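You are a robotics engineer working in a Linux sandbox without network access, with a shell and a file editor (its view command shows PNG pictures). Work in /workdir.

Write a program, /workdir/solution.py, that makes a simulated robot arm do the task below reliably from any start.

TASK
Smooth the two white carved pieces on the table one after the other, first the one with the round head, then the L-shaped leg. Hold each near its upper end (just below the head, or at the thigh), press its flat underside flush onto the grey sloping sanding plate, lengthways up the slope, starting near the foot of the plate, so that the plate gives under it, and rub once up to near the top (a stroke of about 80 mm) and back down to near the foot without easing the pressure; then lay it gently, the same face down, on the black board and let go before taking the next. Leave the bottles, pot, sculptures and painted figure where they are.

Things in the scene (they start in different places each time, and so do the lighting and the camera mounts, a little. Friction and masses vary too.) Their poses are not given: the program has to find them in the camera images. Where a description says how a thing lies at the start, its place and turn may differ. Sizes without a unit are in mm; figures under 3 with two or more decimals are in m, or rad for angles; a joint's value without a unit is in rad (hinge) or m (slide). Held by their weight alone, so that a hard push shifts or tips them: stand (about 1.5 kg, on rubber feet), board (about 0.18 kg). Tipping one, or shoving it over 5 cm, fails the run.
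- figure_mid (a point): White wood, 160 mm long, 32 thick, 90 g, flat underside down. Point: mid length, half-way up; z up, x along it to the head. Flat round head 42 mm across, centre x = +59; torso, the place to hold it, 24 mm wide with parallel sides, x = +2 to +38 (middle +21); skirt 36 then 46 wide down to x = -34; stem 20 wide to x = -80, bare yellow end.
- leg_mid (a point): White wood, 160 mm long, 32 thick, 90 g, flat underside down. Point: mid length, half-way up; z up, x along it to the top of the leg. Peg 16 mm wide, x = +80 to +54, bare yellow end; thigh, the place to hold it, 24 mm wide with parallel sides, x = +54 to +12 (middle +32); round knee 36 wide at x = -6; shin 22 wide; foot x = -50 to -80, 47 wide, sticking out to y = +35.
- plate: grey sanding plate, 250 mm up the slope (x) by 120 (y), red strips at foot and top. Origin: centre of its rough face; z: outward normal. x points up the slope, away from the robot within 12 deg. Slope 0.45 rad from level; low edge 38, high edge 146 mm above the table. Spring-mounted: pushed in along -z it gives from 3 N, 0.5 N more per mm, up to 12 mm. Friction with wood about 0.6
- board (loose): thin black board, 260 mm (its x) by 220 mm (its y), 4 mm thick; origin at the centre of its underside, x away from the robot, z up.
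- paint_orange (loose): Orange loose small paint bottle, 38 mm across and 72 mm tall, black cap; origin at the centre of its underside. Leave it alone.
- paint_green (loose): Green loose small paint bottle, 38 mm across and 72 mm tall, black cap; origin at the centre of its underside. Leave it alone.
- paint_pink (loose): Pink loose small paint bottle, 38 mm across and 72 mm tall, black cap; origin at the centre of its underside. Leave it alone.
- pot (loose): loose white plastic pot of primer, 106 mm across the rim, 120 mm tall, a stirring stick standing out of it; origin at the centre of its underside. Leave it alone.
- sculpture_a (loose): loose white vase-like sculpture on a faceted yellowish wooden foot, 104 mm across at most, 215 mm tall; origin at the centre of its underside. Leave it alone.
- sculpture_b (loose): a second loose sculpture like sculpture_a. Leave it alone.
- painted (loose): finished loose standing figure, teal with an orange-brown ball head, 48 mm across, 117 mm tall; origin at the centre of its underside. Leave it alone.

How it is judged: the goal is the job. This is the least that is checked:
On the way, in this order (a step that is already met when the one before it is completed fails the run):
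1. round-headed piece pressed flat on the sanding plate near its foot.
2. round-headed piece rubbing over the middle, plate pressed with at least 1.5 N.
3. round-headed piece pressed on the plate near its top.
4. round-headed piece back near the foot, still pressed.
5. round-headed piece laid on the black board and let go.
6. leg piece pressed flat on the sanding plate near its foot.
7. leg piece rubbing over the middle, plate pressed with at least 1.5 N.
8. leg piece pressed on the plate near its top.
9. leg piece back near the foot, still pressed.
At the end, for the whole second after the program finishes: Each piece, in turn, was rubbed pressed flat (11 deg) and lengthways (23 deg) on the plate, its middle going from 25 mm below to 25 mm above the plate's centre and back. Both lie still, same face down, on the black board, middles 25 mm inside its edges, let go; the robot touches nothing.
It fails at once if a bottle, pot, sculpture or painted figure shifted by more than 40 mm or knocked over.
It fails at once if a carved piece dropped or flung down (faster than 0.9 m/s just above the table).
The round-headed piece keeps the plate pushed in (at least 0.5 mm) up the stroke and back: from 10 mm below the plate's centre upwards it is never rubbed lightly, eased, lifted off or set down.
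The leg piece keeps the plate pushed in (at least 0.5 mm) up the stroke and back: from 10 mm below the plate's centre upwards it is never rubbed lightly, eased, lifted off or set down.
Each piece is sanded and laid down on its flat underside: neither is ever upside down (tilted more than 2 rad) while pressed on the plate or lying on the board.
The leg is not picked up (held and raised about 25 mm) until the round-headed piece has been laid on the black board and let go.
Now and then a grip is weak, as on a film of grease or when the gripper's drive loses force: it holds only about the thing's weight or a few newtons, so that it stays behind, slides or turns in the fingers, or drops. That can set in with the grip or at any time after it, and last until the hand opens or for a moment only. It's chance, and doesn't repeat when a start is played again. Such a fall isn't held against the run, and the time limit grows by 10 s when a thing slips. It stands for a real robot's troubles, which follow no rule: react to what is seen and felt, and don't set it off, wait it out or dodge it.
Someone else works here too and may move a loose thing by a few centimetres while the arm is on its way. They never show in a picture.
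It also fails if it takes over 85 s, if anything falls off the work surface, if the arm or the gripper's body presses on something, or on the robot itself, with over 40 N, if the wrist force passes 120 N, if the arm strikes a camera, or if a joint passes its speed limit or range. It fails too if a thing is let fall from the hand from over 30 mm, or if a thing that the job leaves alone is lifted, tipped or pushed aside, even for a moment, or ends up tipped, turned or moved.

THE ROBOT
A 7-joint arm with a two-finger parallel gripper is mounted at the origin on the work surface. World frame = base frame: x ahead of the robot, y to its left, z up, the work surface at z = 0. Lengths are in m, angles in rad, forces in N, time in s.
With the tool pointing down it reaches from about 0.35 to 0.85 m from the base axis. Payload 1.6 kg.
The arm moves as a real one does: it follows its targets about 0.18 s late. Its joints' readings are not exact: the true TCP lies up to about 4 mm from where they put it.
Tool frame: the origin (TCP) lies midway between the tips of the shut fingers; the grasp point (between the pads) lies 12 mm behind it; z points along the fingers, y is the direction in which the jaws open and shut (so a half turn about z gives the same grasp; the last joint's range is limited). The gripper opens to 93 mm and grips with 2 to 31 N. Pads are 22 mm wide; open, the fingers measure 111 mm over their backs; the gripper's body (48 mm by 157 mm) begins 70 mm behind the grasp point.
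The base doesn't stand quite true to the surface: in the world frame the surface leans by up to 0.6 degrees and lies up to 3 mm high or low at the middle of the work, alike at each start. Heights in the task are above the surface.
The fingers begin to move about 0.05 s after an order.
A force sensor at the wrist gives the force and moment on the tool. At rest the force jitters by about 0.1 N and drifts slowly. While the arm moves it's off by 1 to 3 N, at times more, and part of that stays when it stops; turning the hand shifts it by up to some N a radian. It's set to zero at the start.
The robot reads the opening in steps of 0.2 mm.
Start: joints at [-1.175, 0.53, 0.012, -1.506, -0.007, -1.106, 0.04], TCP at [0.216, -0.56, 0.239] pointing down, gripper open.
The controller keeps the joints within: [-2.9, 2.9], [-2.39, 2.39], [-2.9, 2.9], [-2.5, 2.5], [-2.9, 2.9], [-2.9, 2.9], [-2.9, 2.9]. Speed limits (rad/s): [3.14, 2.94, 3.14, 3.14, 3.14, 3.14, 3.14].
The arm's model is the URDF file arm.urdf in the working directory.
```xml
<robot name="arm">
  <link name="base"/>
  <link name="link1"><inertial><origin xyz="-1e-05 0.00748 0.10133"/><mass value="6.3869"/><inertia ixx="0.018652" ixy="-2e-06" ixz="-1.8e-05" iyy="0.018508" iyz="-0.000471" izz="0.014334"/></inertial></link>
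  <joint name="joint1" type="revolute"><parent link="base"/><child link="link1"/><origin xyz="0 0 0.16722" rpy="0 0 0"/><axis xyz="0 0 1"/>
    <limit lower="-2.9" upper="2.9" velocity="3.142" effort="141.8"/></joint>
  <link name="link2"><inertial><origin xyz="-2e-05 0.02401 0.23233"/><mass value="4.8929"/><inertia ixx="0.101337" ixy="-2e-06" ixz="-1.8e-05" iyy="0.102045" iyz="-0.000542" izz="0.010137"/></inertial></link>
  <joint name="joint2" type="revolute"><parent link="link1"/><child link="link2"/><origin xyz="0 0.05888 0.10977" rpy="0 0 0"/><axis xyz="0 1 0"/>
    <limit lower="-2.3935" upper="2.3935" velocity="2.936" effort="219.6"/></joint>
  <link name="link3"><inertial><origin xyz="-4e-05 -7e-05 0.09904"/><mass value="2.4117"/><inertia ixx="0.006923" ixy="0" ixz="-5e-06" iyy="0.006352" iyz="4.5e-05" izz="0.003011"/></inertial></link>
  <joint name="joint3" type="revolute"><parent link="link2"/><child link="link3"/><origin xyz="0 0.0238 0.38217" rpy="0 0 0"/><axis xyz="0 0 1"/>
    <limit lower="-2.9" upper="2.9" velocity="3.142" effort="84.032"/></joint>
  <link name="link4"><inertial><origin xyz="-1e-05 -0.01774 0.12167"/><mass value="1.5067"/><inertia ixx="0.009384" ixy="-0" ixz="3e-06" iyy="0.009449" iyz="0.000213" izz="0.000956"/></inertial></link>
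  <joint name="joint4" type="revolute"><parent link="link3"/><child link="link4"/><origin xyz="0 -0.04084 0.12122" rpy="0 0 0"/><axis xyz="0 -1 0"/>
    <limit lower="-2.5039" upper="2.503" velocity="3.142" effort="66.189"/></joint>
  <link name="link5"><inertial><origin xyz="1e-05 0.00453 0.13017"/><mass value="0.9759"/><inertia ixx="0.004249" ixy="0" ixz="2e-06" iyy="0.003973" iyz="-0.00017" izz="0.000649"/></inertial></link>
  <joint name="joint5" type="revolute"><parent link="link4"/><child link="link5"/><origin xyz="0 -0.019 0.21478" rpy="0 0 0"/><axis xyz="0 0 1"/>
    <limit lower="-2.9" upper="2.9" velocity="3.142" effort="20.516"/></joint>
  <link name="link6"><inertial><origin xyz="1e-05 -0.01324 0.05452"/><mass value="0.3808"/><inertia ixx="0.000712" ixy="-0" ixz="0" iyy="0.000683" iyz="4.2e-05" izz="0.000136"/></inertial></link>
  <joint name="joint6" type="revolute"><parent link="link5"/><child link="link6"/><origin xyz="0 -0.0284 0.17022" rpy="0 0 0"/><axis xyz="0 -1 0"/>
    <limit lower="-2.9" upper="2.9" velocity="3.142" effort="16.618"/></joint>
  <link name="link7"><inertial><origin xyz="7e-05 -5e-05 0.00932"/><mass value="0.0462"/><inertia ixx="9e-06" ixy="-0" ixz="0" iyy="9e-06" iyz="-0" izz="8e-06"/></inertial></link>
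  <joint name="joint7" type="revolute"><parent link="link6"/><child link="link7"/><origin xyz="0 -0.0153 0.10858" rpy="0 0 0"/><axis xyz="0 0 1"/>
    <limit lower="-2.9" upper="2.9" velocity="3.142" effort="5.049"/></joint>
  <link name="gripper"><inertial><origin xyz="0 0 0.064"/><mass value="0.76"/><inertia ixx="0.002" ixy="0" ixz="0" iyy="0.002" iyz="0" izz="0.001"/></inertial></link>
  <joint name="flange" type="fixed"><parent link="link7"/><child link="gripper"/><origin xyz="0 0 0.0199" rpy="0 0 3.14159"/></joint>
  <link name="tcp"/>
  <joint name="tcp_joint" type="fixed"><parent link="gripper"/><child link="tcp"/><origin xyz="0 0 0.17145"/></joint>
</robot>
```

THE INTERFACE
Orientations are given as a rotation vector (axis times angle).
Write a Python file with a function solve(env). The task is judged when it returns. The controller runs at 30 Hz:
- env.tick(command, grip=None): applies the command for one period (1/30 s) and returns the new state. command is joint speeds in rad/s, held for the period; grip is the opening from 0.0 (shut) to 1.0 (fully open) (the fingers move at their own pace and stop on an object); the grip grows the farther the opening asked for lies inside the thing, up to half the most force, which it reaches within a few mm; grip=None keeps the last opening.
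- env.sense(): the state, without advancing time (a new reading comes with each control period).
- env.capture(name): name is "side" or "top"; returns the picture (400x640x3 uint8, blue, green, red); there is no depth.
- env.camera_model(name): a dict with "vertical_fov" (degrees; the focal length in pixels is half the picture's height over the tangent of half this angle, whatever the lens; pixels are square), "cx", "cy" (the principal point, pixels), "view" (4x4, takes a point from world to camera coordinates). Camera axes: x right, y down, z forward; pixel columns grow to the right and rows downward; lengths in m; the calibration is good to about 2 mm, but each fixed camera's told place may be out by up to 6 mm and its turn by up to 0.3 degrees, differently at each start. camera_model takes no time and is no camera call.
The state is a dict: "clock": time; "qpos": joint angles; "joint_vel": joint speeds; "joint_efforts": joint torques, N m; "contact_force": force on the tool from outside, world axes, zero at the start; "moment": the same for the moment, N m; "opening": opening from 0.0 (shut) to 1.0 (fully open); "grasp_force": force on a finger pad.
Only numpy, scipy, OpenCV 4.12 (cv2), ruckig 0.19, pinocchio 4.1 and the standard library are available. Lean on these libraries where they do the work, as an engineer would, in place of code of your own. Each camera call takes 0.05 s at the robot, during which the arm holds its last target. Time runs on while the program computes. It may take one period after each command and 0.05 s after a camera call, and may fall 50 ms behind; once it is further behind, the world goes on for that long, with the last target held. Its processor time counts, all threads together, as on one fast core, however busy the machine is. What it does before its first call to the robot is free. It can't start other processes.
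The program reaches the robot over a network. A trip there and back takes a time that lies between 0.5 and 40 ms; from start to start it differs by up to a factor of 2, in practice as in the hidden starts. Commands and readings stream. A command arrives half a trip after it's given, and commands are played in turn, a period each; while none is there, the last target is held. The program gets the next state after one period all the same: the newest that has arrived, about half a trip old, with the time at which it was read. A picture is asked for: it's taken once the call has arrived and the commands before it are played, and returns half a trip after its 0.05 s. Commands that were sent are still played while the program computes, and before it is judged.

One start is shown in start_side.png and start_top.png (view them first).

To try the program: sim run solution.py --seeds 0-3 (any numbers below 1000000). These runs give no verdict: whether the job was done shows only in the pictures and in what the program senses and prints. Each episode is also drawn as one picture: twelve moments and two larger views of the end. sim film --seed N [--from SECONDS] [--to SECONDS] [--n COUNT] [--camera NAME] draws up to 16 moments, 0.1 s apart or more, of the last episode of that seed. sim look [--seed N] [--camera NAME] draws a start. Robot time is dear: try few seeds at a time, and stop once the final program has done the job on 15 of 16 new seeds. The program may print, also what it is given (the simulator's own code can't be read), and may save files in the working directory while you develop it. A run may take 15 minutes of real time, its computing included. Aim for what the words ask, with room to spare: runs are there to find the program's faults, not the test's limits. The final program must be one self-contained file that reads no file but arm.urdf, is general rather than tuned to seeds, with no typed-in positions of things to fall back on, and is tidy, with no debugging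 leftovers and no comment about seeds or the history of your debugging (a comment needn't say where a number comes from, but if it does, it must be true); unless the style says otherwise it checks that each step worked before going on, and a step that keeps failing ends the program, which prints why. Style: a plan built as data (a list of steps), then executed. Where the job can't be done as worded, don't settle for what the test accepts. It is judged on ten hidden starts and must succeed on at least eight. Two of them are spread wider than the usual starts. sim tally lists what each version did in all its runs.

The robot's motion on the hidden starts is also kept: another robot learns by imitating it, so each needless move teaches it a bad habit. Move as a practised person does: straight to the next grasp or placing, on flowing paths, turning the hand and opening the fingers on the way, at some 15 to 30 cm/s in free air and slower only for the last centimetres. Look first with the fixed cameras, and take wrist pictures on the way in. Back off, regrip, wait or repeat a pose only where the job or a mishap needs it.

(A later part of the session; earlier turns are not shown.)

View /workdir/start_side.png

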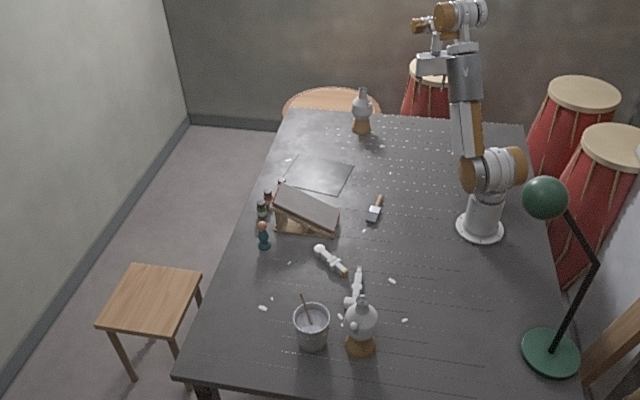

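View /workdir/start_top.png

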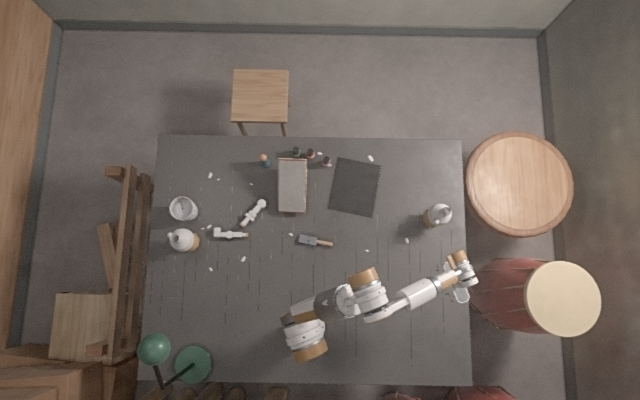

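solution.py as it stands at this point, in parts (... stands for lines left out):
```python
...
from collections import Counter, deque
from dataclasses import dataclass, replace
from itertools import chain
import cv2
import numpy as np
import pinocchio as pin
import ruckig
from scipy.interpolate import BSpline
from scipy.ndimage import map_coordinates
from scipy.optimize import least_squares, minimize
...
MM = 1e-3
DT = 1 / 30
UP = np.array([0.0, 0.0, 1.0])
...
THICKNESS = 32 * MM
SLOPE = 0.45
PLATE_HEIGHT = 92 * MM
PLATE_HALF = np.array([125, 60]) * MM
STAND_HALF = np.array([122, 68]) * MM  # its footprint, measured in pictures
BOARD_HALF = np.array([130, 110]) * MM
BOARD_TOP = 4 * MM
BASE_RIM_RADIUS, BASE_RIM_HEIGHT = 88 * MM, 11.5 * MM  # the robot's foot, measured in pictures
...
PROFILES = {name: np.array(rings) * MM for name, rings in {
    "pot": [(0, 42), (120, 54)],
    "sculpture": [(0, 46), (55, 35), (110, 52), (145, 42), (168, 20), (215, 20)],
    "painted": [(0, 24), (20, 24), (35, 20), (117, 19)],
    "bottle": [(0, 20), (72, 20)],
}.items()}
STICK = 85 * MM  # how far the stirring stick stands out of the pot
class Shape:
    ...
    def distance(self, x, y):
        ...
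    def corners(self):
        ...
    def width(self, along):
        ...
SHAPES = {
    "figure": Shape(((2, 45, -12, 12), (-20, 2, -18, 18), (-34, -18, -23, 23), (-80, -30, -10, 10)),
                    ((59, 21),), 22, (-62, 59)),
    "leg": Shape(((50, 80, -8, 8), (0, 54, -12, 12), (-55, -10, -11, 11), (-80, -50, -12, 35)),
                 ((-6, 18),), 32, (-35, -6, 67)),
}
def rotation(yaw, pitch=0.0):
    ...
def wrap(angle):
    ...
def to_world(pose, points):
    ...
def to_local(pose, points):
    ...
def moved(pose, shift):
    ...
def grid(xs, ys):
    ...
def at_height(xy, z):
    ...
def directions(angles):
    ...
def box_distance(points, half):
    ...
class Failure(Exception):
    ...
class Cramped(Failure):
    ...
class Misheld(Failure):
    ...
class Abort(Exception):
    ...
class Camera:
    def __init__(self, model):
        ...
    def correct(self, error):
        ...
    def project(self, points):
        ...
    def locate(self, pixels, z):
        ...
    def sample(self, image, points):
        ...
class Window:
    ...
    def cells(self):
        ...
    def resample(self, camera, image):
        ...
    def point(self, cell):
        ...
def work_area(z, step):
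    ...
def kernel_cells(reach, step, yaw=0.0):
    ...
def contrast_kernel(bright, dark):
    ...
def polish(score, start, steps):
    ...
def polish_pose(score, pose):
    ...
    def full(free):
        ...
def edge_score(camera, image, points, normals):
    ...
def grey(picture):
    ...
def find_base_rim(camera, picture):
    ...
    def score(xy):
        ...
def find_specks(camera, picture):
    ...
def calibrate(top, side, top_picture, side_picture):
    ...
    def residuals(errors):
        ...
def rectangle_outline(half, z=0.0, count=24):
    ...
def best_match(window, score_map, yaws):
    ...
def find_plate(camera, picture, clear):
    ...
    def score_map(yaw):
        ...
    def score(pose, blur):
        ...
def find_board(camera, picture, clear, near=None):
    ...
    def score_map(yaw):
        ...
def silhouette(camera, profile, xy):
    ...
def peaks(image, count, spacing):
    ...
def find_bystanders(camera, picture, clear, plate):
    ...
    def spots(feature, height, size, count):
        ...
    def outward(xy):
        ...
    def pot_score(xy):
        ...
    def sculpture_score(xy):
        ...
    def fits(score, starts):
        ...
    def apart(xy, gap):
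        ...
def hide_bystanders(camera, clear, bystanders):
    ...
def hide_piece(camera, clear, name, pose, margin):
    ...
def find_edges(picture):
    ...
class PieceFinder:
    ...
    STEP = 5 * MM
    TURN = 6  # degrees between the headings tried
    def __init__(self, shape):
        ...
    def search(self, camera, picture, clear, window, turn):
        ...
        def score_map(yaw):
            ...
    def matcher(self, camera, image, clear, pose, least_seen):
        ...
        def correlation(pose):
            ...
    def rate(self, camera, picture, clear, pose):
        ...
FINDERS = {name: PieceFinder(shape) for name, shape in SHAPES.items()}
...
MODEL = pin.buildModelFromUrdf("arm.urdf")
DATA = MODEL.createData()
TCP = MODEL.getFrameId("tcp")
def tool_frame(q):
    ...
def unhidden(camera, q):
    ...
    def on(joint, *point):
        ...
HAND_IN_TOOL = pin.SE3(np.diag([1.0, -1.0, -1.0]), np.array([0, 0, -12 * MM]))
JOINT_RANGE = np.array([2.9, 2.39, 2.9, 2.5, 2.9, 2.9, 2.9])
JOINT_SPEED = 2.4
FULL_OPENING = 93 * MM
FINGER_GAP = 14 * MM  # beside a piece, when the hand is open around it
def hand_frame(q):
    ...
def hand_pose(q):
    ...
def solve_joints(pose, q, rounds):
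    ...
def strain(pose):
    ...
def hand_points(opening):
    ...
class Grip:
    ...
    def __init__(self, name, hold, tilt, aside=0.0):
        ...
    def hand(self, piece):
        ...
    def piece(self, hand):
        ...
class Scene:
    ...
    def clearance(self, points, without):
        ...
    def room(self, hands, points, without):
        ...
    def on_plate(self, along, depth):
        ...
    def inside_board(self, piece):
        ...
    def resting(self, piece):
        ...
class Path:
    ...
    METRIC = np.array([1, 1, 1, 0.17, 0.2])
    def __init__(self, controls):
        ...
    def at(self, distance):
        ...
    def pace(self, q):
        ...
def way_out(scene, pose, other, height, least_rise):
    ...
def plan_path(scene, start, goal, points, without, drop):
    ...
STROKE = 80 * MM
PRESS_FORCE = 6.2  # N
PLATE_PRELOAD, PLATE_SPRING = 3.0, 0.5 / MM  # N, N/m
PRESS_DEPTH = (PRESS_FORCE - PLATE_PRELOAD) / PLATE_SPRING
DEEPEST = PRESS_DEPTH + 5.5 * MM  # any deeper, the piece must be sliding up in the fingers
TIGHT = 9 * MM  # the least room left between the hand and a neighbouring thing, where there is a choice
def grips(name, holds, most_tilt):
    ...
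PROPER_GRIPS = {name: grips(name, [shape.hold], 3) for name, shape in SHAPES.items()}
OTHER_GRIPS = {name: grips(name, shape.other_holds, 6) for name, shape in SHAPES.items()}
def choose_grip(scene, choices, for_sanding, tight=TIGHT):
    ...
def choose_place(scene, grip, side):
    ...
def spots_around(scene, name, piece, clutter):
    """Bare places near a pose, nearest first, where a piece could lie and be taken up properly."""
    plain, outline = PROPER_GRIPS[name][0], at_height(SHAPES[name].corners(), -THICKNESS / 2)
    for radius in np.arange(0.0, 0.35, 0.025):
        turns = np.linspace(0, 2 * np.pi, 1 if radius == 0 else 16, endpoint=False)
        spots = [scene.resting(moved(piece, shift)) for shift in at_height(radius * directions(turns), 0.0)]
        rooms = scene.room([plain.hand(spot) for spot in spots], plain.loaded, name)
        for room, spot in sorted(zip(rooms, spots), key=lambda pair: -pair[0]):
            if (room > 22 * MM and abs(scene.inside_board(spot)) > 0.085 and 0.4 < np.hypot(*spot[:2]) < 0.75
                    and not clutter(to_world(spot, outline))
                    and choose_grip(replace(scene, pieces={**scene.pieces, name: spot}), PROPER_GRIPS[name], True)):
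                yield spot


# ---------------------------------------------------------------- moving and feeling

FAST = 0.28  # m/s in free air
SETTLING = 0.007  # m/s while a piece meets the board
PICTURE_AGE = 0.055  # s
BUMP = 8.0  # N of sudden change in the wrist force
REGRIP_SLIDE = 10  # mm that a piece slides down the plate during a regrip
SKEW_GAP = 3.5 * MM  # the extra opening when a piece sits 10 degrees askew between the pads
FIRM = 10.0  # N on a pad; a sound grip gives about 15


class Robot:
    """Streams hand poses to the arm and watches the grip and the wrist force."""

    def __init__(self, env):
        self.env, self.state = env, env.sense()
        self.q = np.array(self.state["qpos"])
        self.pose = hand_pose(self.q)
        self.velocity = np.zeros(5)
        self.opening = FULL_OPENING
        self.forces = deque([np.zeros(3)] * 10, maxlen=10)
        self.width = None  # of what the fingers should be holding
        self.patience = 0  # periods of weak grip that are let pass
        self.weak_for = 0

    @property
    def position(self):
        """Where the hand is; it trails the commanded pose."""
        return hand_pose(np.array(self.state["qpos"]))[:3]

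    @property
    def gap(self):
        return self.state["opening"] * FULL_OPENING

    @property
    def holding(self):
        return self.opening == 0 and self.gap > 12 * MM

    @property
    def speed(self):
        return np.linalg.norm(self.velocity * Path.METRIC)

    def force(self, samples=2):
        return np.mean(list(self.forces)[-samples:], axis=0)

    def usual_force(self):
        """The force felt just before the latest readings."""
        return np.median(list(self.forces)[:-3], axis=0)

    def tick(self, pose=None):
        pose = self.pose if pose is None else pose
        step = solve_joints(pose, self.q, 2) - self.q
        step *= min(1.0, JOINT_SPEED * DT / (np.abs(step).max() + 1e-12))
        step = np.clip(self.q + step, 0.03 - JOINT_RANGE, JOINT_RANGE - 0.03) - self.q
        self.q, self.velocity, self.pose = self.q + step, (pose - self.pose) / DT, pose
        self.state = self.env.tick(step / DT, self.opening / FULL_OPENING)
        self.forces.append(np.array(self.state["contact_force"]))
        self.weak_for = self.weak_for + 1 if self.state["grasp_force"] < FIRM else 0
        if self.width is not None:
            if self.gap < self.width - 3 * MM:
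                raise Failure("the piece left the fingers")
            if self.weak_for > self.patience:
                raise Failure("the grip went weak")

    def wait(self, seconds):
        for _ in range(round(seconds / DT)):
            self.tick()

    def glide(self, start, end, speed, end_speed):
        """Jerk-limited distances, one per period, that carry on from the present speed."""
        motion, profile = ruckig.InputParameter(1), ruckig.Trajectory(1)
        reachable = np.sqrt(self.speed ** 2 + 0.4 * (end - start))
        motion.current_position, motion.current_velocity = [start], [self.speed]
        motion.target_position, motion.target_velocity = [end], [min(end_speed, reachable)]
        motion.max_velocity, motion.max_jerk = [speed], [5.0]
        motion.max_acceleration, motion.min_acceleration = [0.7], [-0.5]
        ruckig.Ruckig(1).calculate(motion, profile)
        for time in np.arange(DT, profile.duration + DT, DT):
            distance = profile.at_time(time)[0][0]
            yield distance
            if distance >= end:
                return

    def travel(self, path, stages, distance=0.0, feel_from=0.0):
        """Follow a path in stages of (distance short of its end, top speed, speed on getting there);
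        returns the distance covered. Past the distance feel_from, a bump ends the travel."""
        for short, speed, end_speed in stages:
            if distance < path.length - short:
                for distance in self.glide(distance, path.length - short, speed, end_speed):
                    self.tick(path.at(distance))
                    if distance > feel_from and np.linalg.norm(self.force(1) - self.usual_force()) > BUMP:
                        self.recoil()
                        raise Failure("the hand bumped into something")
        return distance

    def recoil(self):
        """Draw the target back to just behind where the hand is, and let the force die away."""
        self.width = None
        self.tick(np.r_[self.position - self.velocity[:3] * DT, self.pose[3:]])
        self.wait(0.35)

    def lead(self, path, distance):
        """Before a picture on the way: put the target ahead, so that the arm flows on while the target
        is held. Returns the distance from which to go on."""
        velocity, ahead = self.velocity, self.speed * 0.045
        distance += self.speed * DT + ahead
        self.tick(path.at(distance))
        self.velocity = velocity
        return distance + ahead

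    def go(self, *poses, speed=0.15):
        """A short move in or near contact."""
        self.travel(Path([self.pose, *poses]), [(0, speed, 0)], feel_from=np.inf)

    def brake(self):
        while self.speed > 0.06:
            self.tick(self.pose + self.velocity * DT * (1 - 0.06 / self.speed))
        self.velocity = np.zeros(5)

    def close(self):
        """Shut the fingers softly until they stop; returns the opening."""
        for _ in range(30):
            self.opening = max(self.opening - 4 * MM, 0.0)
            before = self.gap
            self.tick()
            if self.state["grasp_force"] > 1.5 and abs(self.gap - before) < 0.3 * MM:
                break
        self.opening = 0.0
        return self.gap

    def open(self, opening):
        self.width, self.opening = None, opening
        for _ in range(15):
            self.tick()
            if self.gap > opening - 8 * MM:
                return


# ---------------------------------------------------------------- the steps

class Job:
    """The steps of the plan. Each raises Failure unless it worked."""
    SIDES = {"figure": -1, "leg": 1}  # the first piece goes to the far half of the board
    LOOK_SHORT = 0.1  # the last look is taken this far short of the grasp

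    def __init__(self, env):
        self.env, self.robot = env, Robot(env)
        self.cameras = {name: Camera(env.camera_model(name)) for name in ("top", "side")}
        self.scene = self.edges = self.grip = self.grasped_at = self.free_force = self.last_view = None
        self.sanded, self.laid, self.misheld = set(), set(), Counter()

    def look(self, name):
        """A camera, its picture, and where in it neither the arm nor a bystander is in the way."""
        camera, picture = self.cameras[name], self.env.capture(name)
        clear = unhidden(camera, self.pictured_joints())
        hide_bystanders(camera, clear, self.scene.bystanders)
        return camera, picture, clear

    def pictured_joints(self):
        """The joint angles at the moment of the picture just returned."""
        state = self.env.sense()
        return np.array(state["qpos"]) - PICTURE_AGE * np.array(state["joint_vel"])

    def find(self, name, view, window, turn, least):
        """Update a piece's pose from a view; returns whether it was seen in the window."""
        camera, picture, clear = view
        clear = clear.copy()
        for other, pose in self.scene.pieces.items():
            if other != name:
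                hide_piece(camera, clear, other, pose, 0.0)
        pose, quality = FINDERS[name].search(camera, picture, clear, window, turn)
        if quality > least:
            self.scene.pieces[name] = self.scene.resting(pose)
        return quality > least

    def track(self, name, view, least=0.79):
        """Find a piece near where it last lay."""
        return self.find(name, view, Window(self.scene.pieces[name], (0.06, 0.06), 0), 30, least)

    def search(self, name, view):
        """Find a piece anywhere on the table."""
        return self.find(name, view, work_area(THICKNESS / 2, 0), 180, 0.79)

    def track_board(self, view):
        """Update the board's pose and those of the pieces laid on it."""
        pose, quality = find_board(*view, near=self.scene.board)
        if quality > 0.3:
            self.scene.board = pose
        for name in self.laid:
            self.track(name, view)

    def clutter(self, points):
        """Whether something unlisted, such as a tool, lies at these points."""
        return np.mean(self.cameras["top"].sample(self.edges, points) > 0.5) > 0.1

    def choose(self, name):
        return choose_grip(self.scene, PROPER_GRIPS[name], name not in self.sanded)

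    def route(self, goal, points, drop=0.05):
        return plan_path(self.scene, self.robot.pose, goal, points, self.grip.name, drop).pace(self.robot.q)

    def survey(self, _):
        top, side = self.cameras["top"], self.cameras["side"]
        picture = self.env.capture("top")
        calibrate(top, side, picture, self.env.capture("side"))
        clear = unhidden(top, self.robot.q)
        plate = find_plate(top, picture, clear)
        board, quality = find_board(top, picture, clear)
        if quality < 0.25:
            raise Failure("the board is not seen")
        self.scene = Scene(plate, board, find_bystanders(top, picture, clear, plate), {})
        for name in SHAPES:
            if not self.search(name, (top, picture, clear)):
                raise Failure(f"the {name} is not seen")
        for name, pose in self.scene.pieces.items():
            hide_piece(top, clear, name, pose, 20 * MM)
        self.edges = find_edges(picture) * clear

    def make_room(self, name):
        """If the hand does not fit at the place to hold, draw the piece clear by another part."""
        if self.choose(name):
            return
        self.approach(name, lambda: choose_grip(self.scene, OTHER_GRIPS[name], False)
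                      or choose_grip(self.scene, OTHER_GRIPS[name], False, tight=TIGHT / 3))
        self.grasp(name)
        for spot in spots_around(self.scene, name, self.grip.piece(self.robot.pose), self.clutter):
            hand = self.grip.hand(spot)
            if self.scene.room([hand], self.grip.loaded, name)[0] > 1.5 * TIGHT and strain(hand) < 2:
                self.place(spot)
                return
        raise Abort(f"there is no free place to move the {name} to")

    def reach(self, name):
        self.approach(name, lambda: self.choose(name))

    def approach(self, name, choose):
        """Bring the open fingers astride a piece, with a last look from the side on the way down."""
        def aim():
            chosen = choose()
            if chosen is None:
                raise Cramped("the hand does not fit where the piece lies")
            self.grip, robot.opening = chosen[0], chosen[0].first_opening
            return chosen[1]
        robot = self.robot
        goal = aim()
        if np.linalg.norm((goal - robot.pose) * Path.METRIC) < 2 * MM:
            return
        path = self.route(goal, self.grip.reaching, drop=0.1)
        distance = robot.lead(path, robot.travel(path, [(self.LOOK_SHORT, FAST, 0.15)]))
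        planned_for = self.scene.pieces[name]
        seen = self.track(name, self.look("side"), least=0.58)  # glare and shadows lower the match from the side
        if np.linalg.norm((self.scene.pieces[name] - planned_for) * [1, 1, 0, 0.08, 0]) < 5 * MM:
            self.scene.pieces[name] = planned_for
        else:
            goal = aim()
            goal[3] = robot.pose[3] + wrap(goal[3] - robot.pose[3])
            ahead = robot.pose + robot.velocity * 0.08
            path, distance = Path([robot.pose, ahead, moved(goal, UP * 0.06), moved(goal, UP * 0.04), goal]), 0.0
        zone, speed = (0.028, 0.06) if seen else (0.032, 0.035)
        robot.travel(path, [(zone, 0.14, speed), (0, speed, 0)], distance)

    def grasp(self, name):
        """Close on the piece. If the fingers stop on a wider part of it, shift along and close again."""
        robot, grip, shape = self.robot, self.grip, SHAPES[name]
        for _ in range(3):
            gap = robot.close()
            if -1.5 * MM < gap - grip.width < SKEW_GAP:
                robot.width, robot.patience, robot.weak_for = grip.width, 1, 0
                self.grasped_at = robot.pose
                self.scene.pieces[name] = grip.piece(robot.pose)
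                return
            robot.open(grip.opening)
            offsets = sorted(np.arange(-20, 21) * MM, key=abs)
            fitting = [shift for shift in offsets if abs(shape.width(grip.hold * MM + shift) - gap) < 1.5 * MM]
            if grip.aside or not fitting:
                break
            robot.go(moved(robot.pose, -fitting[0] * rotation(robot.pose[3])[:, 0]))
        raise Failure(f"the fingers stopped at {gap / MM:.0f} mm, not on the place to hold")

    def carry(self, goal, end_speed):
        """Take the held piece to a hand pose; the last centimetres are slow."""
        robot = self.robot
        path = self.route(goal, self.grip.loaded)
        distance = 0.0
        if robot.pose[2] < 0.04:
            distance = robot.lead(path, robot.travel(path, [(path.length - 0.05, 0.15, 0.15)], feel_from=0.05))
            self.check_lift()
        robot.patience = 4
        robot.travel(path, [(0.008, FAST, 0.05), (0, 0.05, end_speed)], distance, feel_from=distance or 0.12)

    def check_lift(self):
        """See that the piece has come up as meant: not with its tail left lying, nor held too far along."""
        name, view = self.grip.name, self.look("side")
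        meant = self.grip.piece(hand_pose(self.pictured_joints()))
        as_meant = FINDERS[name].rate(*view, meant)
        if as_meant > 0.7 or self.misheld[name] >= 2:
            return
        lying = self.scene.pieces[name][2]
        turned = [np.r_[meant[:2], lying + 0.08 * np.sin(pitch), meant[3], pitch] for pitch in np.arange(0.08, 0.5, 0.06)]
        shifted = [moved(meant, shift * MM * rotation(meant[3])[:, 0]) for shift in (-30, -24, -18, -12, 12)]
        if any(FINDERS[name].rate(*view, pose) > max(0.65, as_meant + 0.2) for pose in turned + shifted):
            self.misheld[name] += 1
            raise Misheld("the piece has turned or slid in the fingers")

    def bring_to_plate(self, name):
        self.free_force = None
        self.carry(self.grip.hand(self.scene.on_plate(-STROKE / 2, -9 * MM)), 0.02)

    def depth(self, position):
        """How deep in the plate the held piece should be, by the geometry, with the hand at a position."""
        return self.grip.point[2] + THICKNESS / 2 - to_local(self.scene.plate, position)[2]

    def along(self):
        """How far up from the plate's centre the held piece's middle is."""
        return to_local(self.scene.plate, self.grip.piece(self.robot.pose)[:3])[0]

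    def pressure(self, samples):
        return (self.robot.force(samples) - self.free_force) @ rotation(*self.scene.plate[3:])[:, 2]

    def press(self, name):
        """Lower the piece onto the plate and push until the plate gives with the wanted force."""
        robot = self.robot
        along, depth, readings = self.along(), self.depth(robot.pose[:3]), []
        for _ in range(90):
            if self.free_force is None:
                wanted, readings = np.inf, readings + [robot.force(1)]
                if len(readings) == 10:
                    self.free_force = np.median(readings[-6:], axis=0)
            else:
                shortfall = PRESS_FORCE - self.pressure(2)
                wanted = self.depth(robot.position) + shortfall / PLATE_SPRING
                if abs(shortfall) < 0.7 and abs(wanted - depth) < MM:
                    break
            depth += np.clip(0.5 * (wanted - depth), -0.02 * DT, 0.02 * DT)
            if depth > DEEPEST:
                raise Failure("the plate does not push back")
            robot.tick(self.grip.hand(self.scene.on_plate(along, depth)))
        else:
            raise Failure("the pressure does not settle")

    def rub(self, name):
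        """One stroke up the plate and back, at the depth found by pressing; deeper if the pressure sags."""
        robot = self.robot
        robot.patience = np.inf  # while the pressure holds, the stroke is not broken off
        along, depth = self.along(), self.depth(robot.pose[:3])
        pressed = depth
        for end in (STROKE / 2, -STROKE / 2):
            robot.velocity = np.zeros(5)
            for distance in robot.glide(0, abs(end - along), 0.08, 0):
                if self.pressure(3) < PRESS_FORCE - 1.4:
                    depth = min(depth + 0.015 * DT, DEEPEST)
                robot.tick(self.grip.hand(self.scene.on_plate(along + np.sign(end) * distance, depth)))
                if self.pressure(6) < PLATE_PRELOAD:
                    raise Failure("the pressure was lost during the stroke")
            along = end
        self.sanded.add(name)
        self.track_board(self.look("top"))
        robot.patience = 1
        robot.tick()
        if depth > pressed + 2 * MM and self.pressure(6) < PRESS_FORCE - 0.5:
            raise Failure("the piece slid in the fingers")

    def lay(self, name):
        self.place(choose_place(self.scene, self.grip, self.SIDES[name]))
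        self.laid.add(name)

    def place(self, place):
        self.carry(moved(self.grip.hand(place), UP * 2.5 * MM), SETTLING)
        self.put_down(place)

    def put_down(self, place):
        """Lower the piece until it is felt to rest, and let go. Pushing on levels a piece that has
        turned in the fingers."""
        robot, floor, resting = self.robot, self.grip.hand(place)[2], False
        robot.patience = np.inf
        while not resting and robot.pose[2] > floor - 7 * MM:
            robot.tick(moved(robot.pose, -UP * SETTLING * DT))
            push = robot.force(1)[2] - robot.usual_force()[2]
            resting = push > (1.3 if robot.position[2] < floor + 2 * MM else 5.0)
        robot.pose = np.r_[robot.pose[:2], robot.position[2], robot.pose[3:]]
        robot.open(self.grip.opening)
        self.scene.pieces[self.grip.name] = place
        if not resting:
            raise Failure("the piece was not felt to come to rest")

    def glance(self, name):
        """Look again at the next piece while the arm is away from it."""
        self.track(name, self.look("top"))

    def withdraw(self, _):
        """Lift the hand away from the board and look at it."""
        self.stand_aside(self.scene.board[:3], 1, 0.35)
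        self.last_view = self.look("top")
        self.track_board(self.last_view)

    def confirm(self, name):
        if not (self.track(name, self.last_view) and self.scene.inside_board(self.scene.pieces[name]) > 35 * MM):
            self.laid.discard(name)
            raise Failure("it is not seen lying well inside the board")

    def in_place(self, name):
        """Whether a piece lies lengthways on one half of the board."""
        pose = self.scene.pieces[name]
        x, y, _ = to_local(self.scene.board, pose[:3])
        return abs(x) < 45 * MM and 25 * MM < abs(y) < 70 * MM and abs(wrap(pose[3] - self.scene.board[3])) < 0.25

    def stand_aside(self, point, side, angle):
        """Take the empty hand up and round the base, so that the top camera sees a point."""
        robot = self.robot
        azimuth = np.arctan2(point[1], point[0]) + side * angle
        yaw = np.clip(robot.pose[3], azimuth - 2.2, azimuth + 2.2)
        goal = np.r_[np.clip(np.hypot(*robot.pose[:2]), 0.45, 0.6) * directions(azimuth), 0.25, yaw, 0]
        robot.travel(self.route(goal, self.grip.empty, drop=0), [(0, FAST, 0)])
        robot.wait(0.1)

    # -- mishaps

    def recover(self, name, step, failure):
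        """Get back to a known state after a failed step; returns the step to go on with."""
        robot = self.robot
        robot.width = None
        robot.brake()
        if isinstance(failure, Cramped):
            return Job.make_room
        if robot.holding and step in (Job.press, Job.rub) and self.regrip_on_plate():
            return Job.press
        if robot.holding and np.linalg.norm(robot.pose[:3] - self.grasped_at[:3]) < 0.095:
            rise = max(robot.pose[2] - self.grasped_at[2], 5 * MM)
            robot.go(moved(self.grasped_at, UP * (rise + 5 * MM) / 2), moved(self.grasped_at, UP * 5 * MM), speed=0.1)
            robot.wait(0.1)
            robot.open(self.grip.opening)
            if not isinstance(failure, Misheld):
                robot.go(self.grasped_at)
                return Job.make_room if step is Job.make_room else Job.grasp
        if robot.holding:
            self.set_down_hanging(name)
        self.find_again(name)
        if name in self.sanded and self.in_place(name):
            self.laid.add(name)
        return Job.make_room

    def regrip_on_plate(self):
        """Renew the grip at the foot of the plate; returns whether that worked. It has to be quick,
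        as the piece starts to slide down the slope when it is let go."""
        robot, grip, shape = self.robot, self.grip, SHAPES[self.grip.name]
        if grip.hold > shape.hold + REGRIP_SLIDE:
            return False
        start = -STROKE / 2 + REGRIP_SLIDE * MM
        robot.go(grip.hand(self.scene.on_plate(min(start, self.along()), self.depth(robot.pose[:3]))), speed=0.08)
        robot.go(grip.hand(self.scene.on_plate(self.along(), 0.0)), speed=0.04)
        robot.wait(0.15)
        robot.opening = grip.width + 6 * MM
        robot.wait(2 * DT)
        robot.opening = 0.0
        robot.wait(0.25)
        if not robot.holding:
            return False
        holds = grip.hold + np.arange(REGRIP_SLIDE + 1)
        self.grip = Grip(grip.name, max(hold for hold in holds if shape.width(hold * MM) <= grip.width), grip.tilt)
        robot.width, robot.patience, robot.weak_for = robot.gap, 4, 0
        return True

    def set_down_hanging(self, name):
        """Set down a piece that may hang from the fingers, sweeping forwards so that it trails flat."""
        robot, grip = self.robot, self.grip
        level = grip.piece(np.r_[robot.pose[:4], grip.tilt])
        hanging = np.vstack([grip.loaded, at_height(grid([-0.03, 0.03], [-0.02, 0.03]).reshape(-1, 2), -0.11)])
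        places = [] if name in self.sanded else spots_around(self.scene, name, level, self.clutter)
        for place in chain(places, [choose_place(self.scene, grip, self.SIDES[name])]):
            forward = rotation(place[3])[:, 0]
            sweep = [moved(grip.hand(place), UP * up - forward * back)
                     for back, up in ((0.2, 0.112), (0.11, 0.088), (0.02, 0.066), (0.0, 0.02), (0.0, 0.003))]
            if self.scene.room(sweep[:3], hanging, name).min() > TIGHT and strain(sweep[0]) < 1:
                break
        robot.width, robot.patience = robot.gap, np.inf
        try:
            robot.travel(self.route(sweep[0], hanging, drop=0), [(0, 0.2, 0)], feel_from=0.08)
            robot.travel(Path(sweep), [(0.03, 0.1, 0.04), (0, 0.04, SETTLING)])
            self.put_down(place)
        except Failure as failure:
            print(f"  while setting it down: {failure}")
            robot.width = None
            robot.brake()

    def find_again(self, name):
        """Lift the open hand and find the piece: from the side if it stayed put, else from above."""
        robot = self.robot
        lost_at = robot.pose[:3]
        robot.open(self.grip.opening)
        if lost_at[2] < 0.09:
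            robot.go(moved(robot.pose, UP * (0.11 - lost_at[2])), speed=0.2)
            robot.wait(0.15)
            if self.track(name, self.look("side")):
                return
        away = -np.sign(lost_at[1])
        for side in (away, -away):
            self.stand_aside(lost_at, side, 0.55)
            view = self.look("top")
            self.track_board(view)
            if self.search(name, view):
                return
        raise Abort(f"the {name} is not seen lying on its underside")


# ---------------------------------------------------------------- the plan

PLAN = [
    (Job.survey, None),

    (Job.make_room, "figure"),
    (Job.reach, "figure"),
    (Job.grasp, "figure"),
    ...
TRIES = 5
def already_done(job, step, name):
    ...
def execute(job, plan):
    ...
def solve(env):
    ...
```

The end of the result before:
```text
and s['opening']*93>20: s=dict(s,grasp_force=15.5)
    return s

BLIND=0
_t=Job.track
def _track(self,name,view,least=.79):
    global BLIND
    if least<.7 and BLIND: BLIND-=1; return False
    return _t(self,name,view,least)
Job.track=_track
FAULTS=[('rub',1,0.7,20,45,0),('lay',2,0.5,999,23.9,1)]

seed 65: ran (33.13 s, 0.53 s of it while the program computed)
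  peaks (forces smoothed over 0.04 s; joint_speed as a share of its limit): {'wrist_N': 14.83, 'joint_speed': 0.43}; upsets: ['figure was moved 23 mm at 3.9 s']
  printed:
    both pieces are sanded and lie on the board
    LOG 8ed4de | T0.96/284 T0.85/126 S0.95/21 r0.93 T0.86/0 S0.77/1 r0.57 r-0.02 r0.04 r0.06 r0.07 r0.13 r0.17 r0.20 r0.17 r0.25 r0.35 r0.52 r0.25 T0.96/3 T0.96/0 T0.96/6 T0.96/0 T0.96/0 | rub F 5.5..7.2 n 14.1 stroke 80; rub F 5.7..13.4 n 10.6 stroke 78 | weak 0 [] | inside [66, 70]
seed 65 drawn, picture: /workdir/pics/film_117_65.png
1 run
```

```bash
cd /workdir && cat dev/plot.py && python3 dev/plot.py 8ed4de 17 31 /tmp/a.png && sim film --seed 65 --from 18 --to 28 --n 12 --camera side
```

View /tmp/a.png

```text
import sys,pickle,numpy as np,cv2
exec(open('dev/p1_vision.py').read()+open('dev/p2_motion.py').read())
def plot(h,t0=0,t1=999,out='/tmp/a.png'):
    d=pickle.load(open(f'data/run_{h}.pkl','rb')); L=[l for l in d['log'] if t0<=l[3]['clock']<=t1]; R=rotation(*d['plate'][3:])
    t=np.array([l[3]['clock'] for l in L]); F=np.array([l[3]['contact_force'] for l in L]); Mo=np.array([l[3]['moment'] for l in L])
    H=[hand_frame(l[3]['qpos']) for l in L]; P=np.array([x.translation for x in H]); C=np.array([l[1][:3] for l in L])
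    Mh=np.array([x.rotation.T@m for x,m in zip(H,Mo)])
    rows=[('F plate xyz',F@R,(-8,12)),('F world',F,(-8,12)),('moment hand',Mh,(-1,1)),('grasp N, opening mm',np.array([[l[3]['grasp_force'],l[3]['opening']*93] for l in L]),(0,40)),('n meas, cmd mm',np.c_[(P-d['plate'][:3])@R[:,2],(C-d['plate'][:3])@R[:,2]]*1e3,(10,40)),('speed',np.linalg.norm(np.gradient(P,t,axis=0),axis=1)[:,None],(0,.4))]
    W,Hh=1900,250; ims=[]
    for name,Y,(a,b) in rows:
        im=np.full((Hh,W,3),255,np.uint8); X=(t-t[0])/(t[-1]-t[0])*(W-60)+50
        for v in np.linspace(a,b,11): y=int((b-v)/(b-a)*(Hh-20)+10); cv2.line(im,(50,y),(W,y),(225,225,225)); cv2.putText(im,f'{v:.3g}',(2,y+4),0,.4,(0,0,0))
        for i in range(len(L)):
            if i==0 or L[i][0]!=L[i-1][0]: cv2.line(im,(int(X[i]),0),(int(X[i]),Hh),(180,180,180)); cv2.putText(im,f'{L[i][0]} {t[i]:.1f}',(int(X[i])+2,25+12*(i%4)),0,.38,(0,0,0))
        for k,c in zip(range(Y.shape[1]),[(0,0,255),(0,160,0),(255,0,0)]): cv2.polylines(im,[np.c_[X,np.clip((b-Y[:,k])/(b-a),-.1,1.1)*(Hh-20)+10].astype(np.int32)],False,c,1,cv2.LINE_AA)
        cv2.putText(im,name,(60,Hh-8),0,.55,(0,0,0)); ims.append(im)
    cv2.imwrite(out,np.vstack(ims))
if __name__=='__main__': plot(sys.argv[1],*map(float,sys.argv[2:4]),*sys.argv[4:])
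picture: /workdir/pics/part_4_65.png
```

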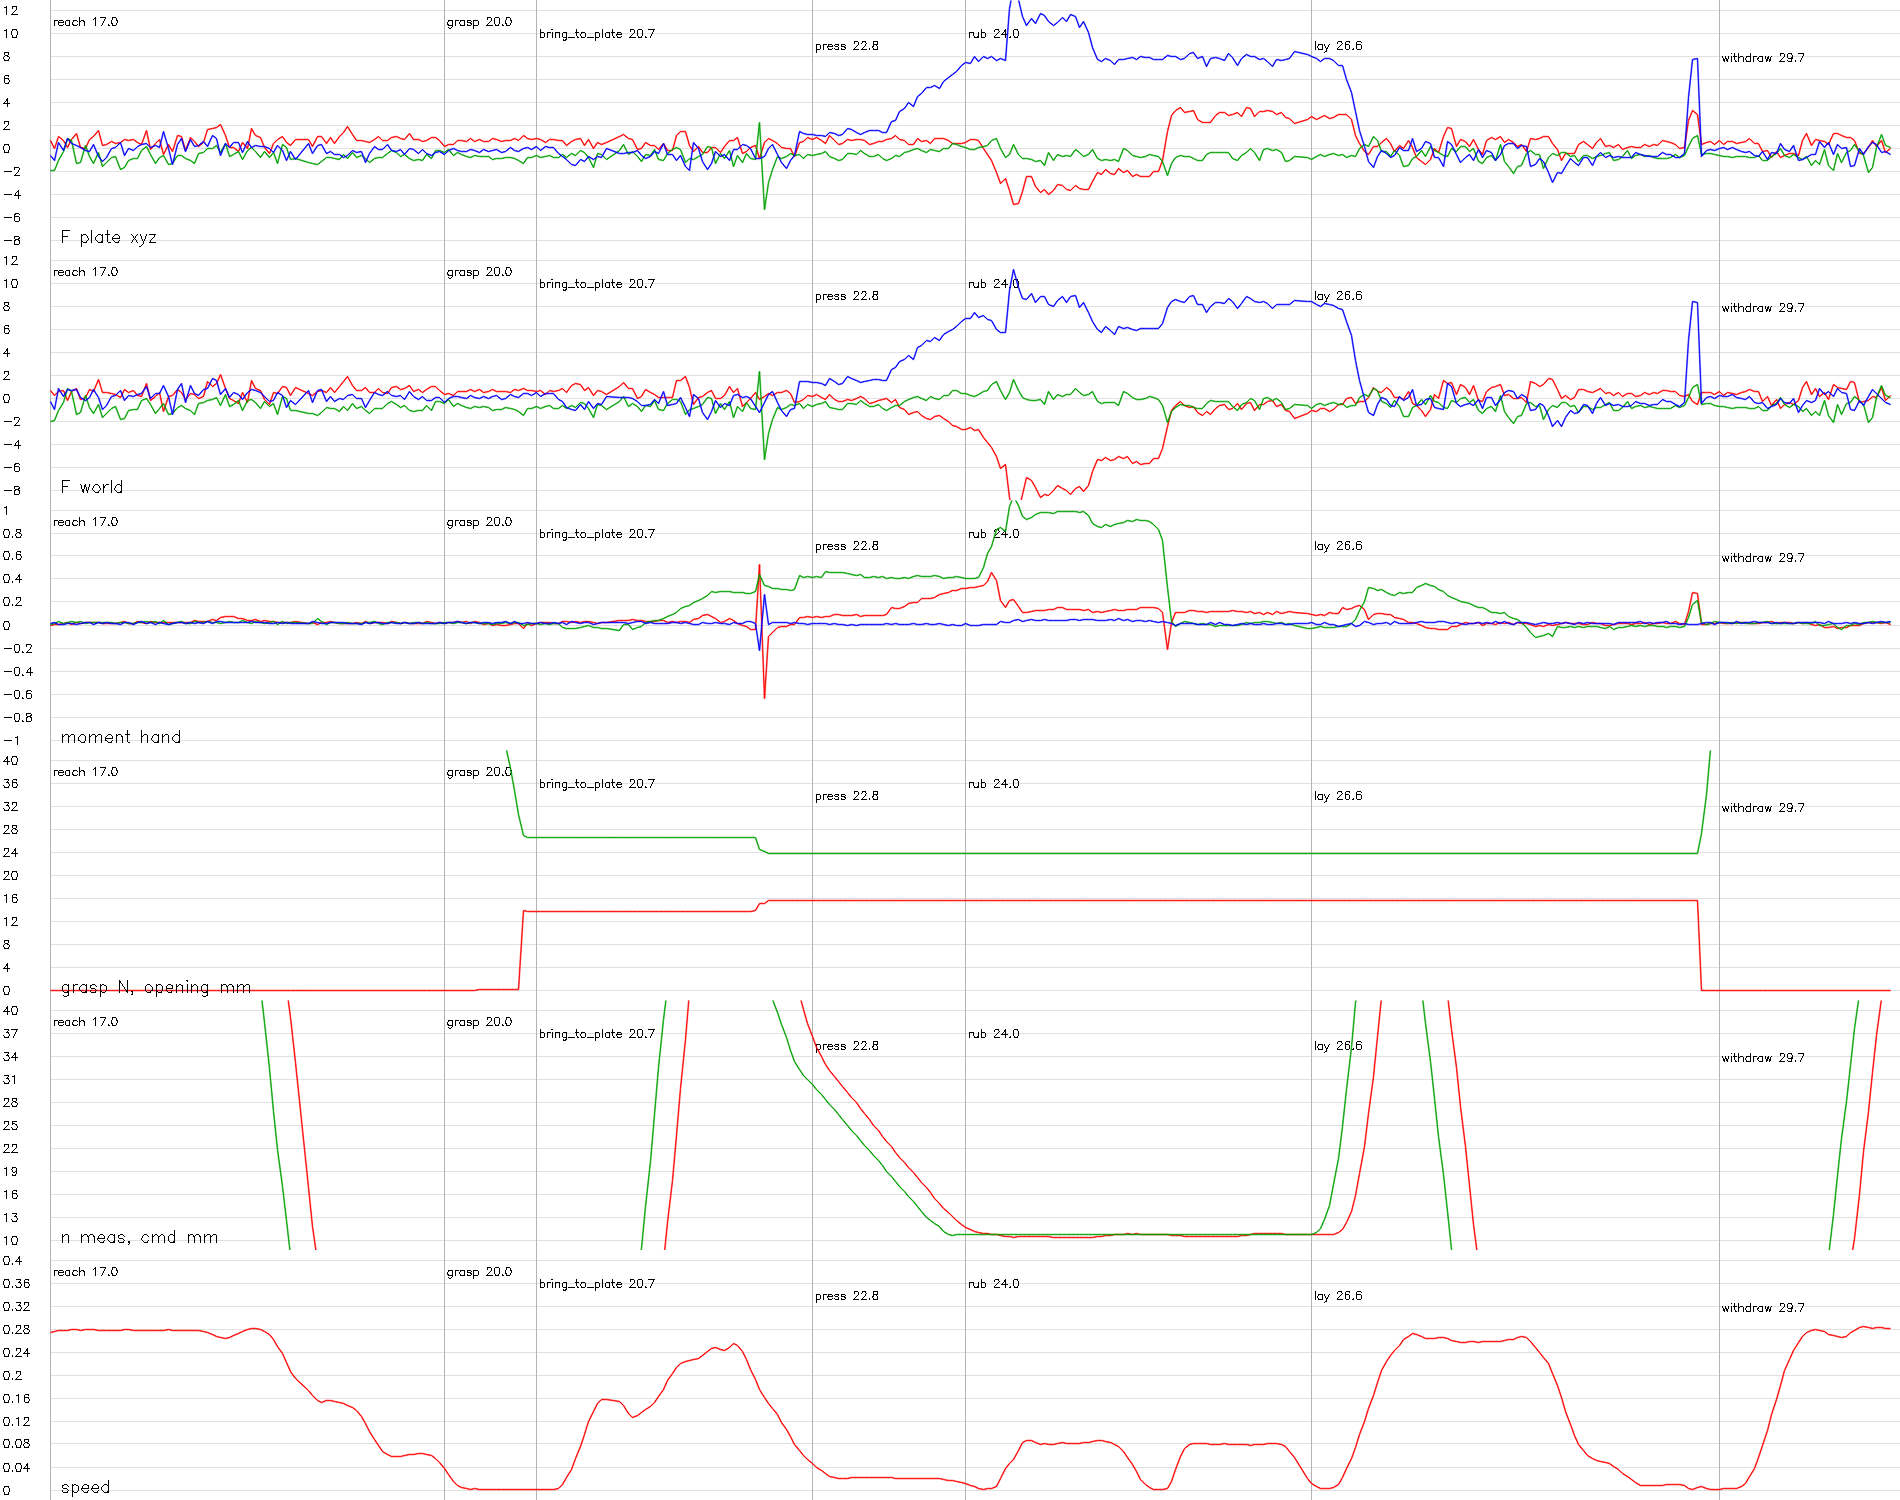

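View /workdir/pics/part_4_65.png

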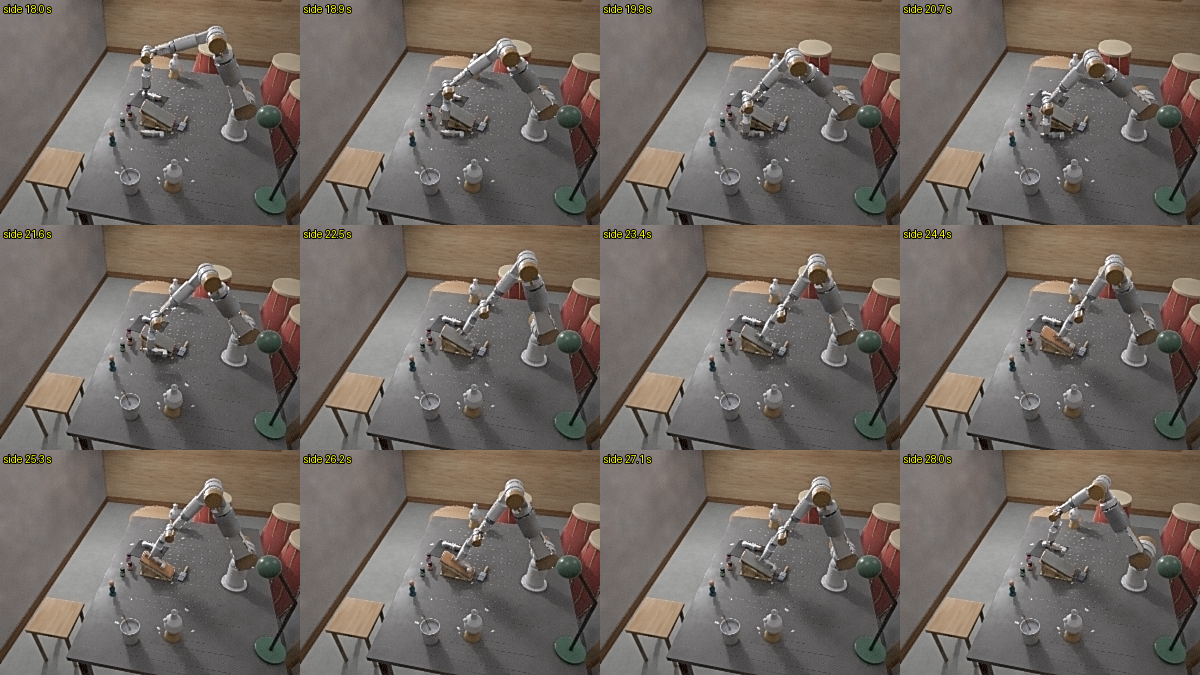

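```bash
cd /workdir && cat > /tmp/base.py <<'E'
import glob,pickle,numpy as np
exec(open('dev/p1_vision.py').read()+open('dev/p2_motion.py').read())
from itertools import groupby
for fn in sorted(glob.glob('data/run_*.pkl')):
    d=pickle.load(open(fn,'rb')); L=d['log']; N=rotation(*d['plate'][3:])[:,2]
    F=np.array([l[3]['contact_force'] for l in L])@N
    for i in range(1,len(L)):
        if L[i][0]=='press' and L[i-1][0]=='bring_to_plate':
            j=next((k for k in range(i,len(L)) if L[k][0]=='lay'),None)
            r=[k for k in range(i,j or i) if L[k][0]=='rub']
            n=np.mean([to_local(d['plate'],hand_frame(L[k][3]['qpos']).translation)[2] for k in r])*1e3 if r else 0
            print(fn[9:15],' '.join(f'{np.median(F[a:b]):5.1f}' for a,b in((i-30,i-20),(i-20,i-10),(i-10,i),(i+4,i+10))), '| after',f'{np.median(F[j+10:j+18]):5.1f}' if j else '', f'n {n:.1f}')
E
python3 /tmp/base.py
```

```text
012205  -0.8  -1.0  -1.3  -0.9 | after  -0.9 n 15.8
012205   0.1  -1.0  -1.3  -0.8 | after  -0.5 n 15.6
1ea282  -1.4  -0.4  -0.7   1.2 | after  -0.1 n 14.0
1ea282  -0.9  -0.8  -0.5  -0.7 | after  -1.2 n 15.8
41bb6b  -0.3   0.5  -0.3  -0.3 | after  -0.9 n 16.0
41bb6b  -0.4   0.2  -0.6  -0.1 | after  -0.4 n 15.7
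4c9dd9  -0.9  -0.2  -0.9  -0.7 | after  -1.0 n 17.2
4c9dd9  -0.1   0.3  -0.9  -0.5 | after  -1.0 n 17.7
4c9dd9   0.0   0.3  -0.5  -0.3 | after  -0.2 n 16.0
4cbaef   0.1  -0.6  -1.0  -0.8 | after  -0.7 n 16.5
4cbaef   0.0  -0.4  -0.5  -0.5 | after  -0.2 n 16.1
4eb7ce  -1.2  -1.0  -1.3  -1.5 | after  -1.5 n 17.2
4eb7ce  -1.2  -1.1  -1.5  -1.0 | after  -1.1 n 16.6
8ed4de  -0.7  -0.3  -1.1  -0.7 | after  -1.2 n 14.1
8ed4de  -1.0  -0.4  -0.3   1.3 | after  -0.3 n 10.6
d1d355  -1.2  -0.6  -0.9  -1.2 | after  -1.0 n 16.5
d1d355  -0.6  -0.5  -1.3  -0.5 | after  -0.3 n 16.6
```

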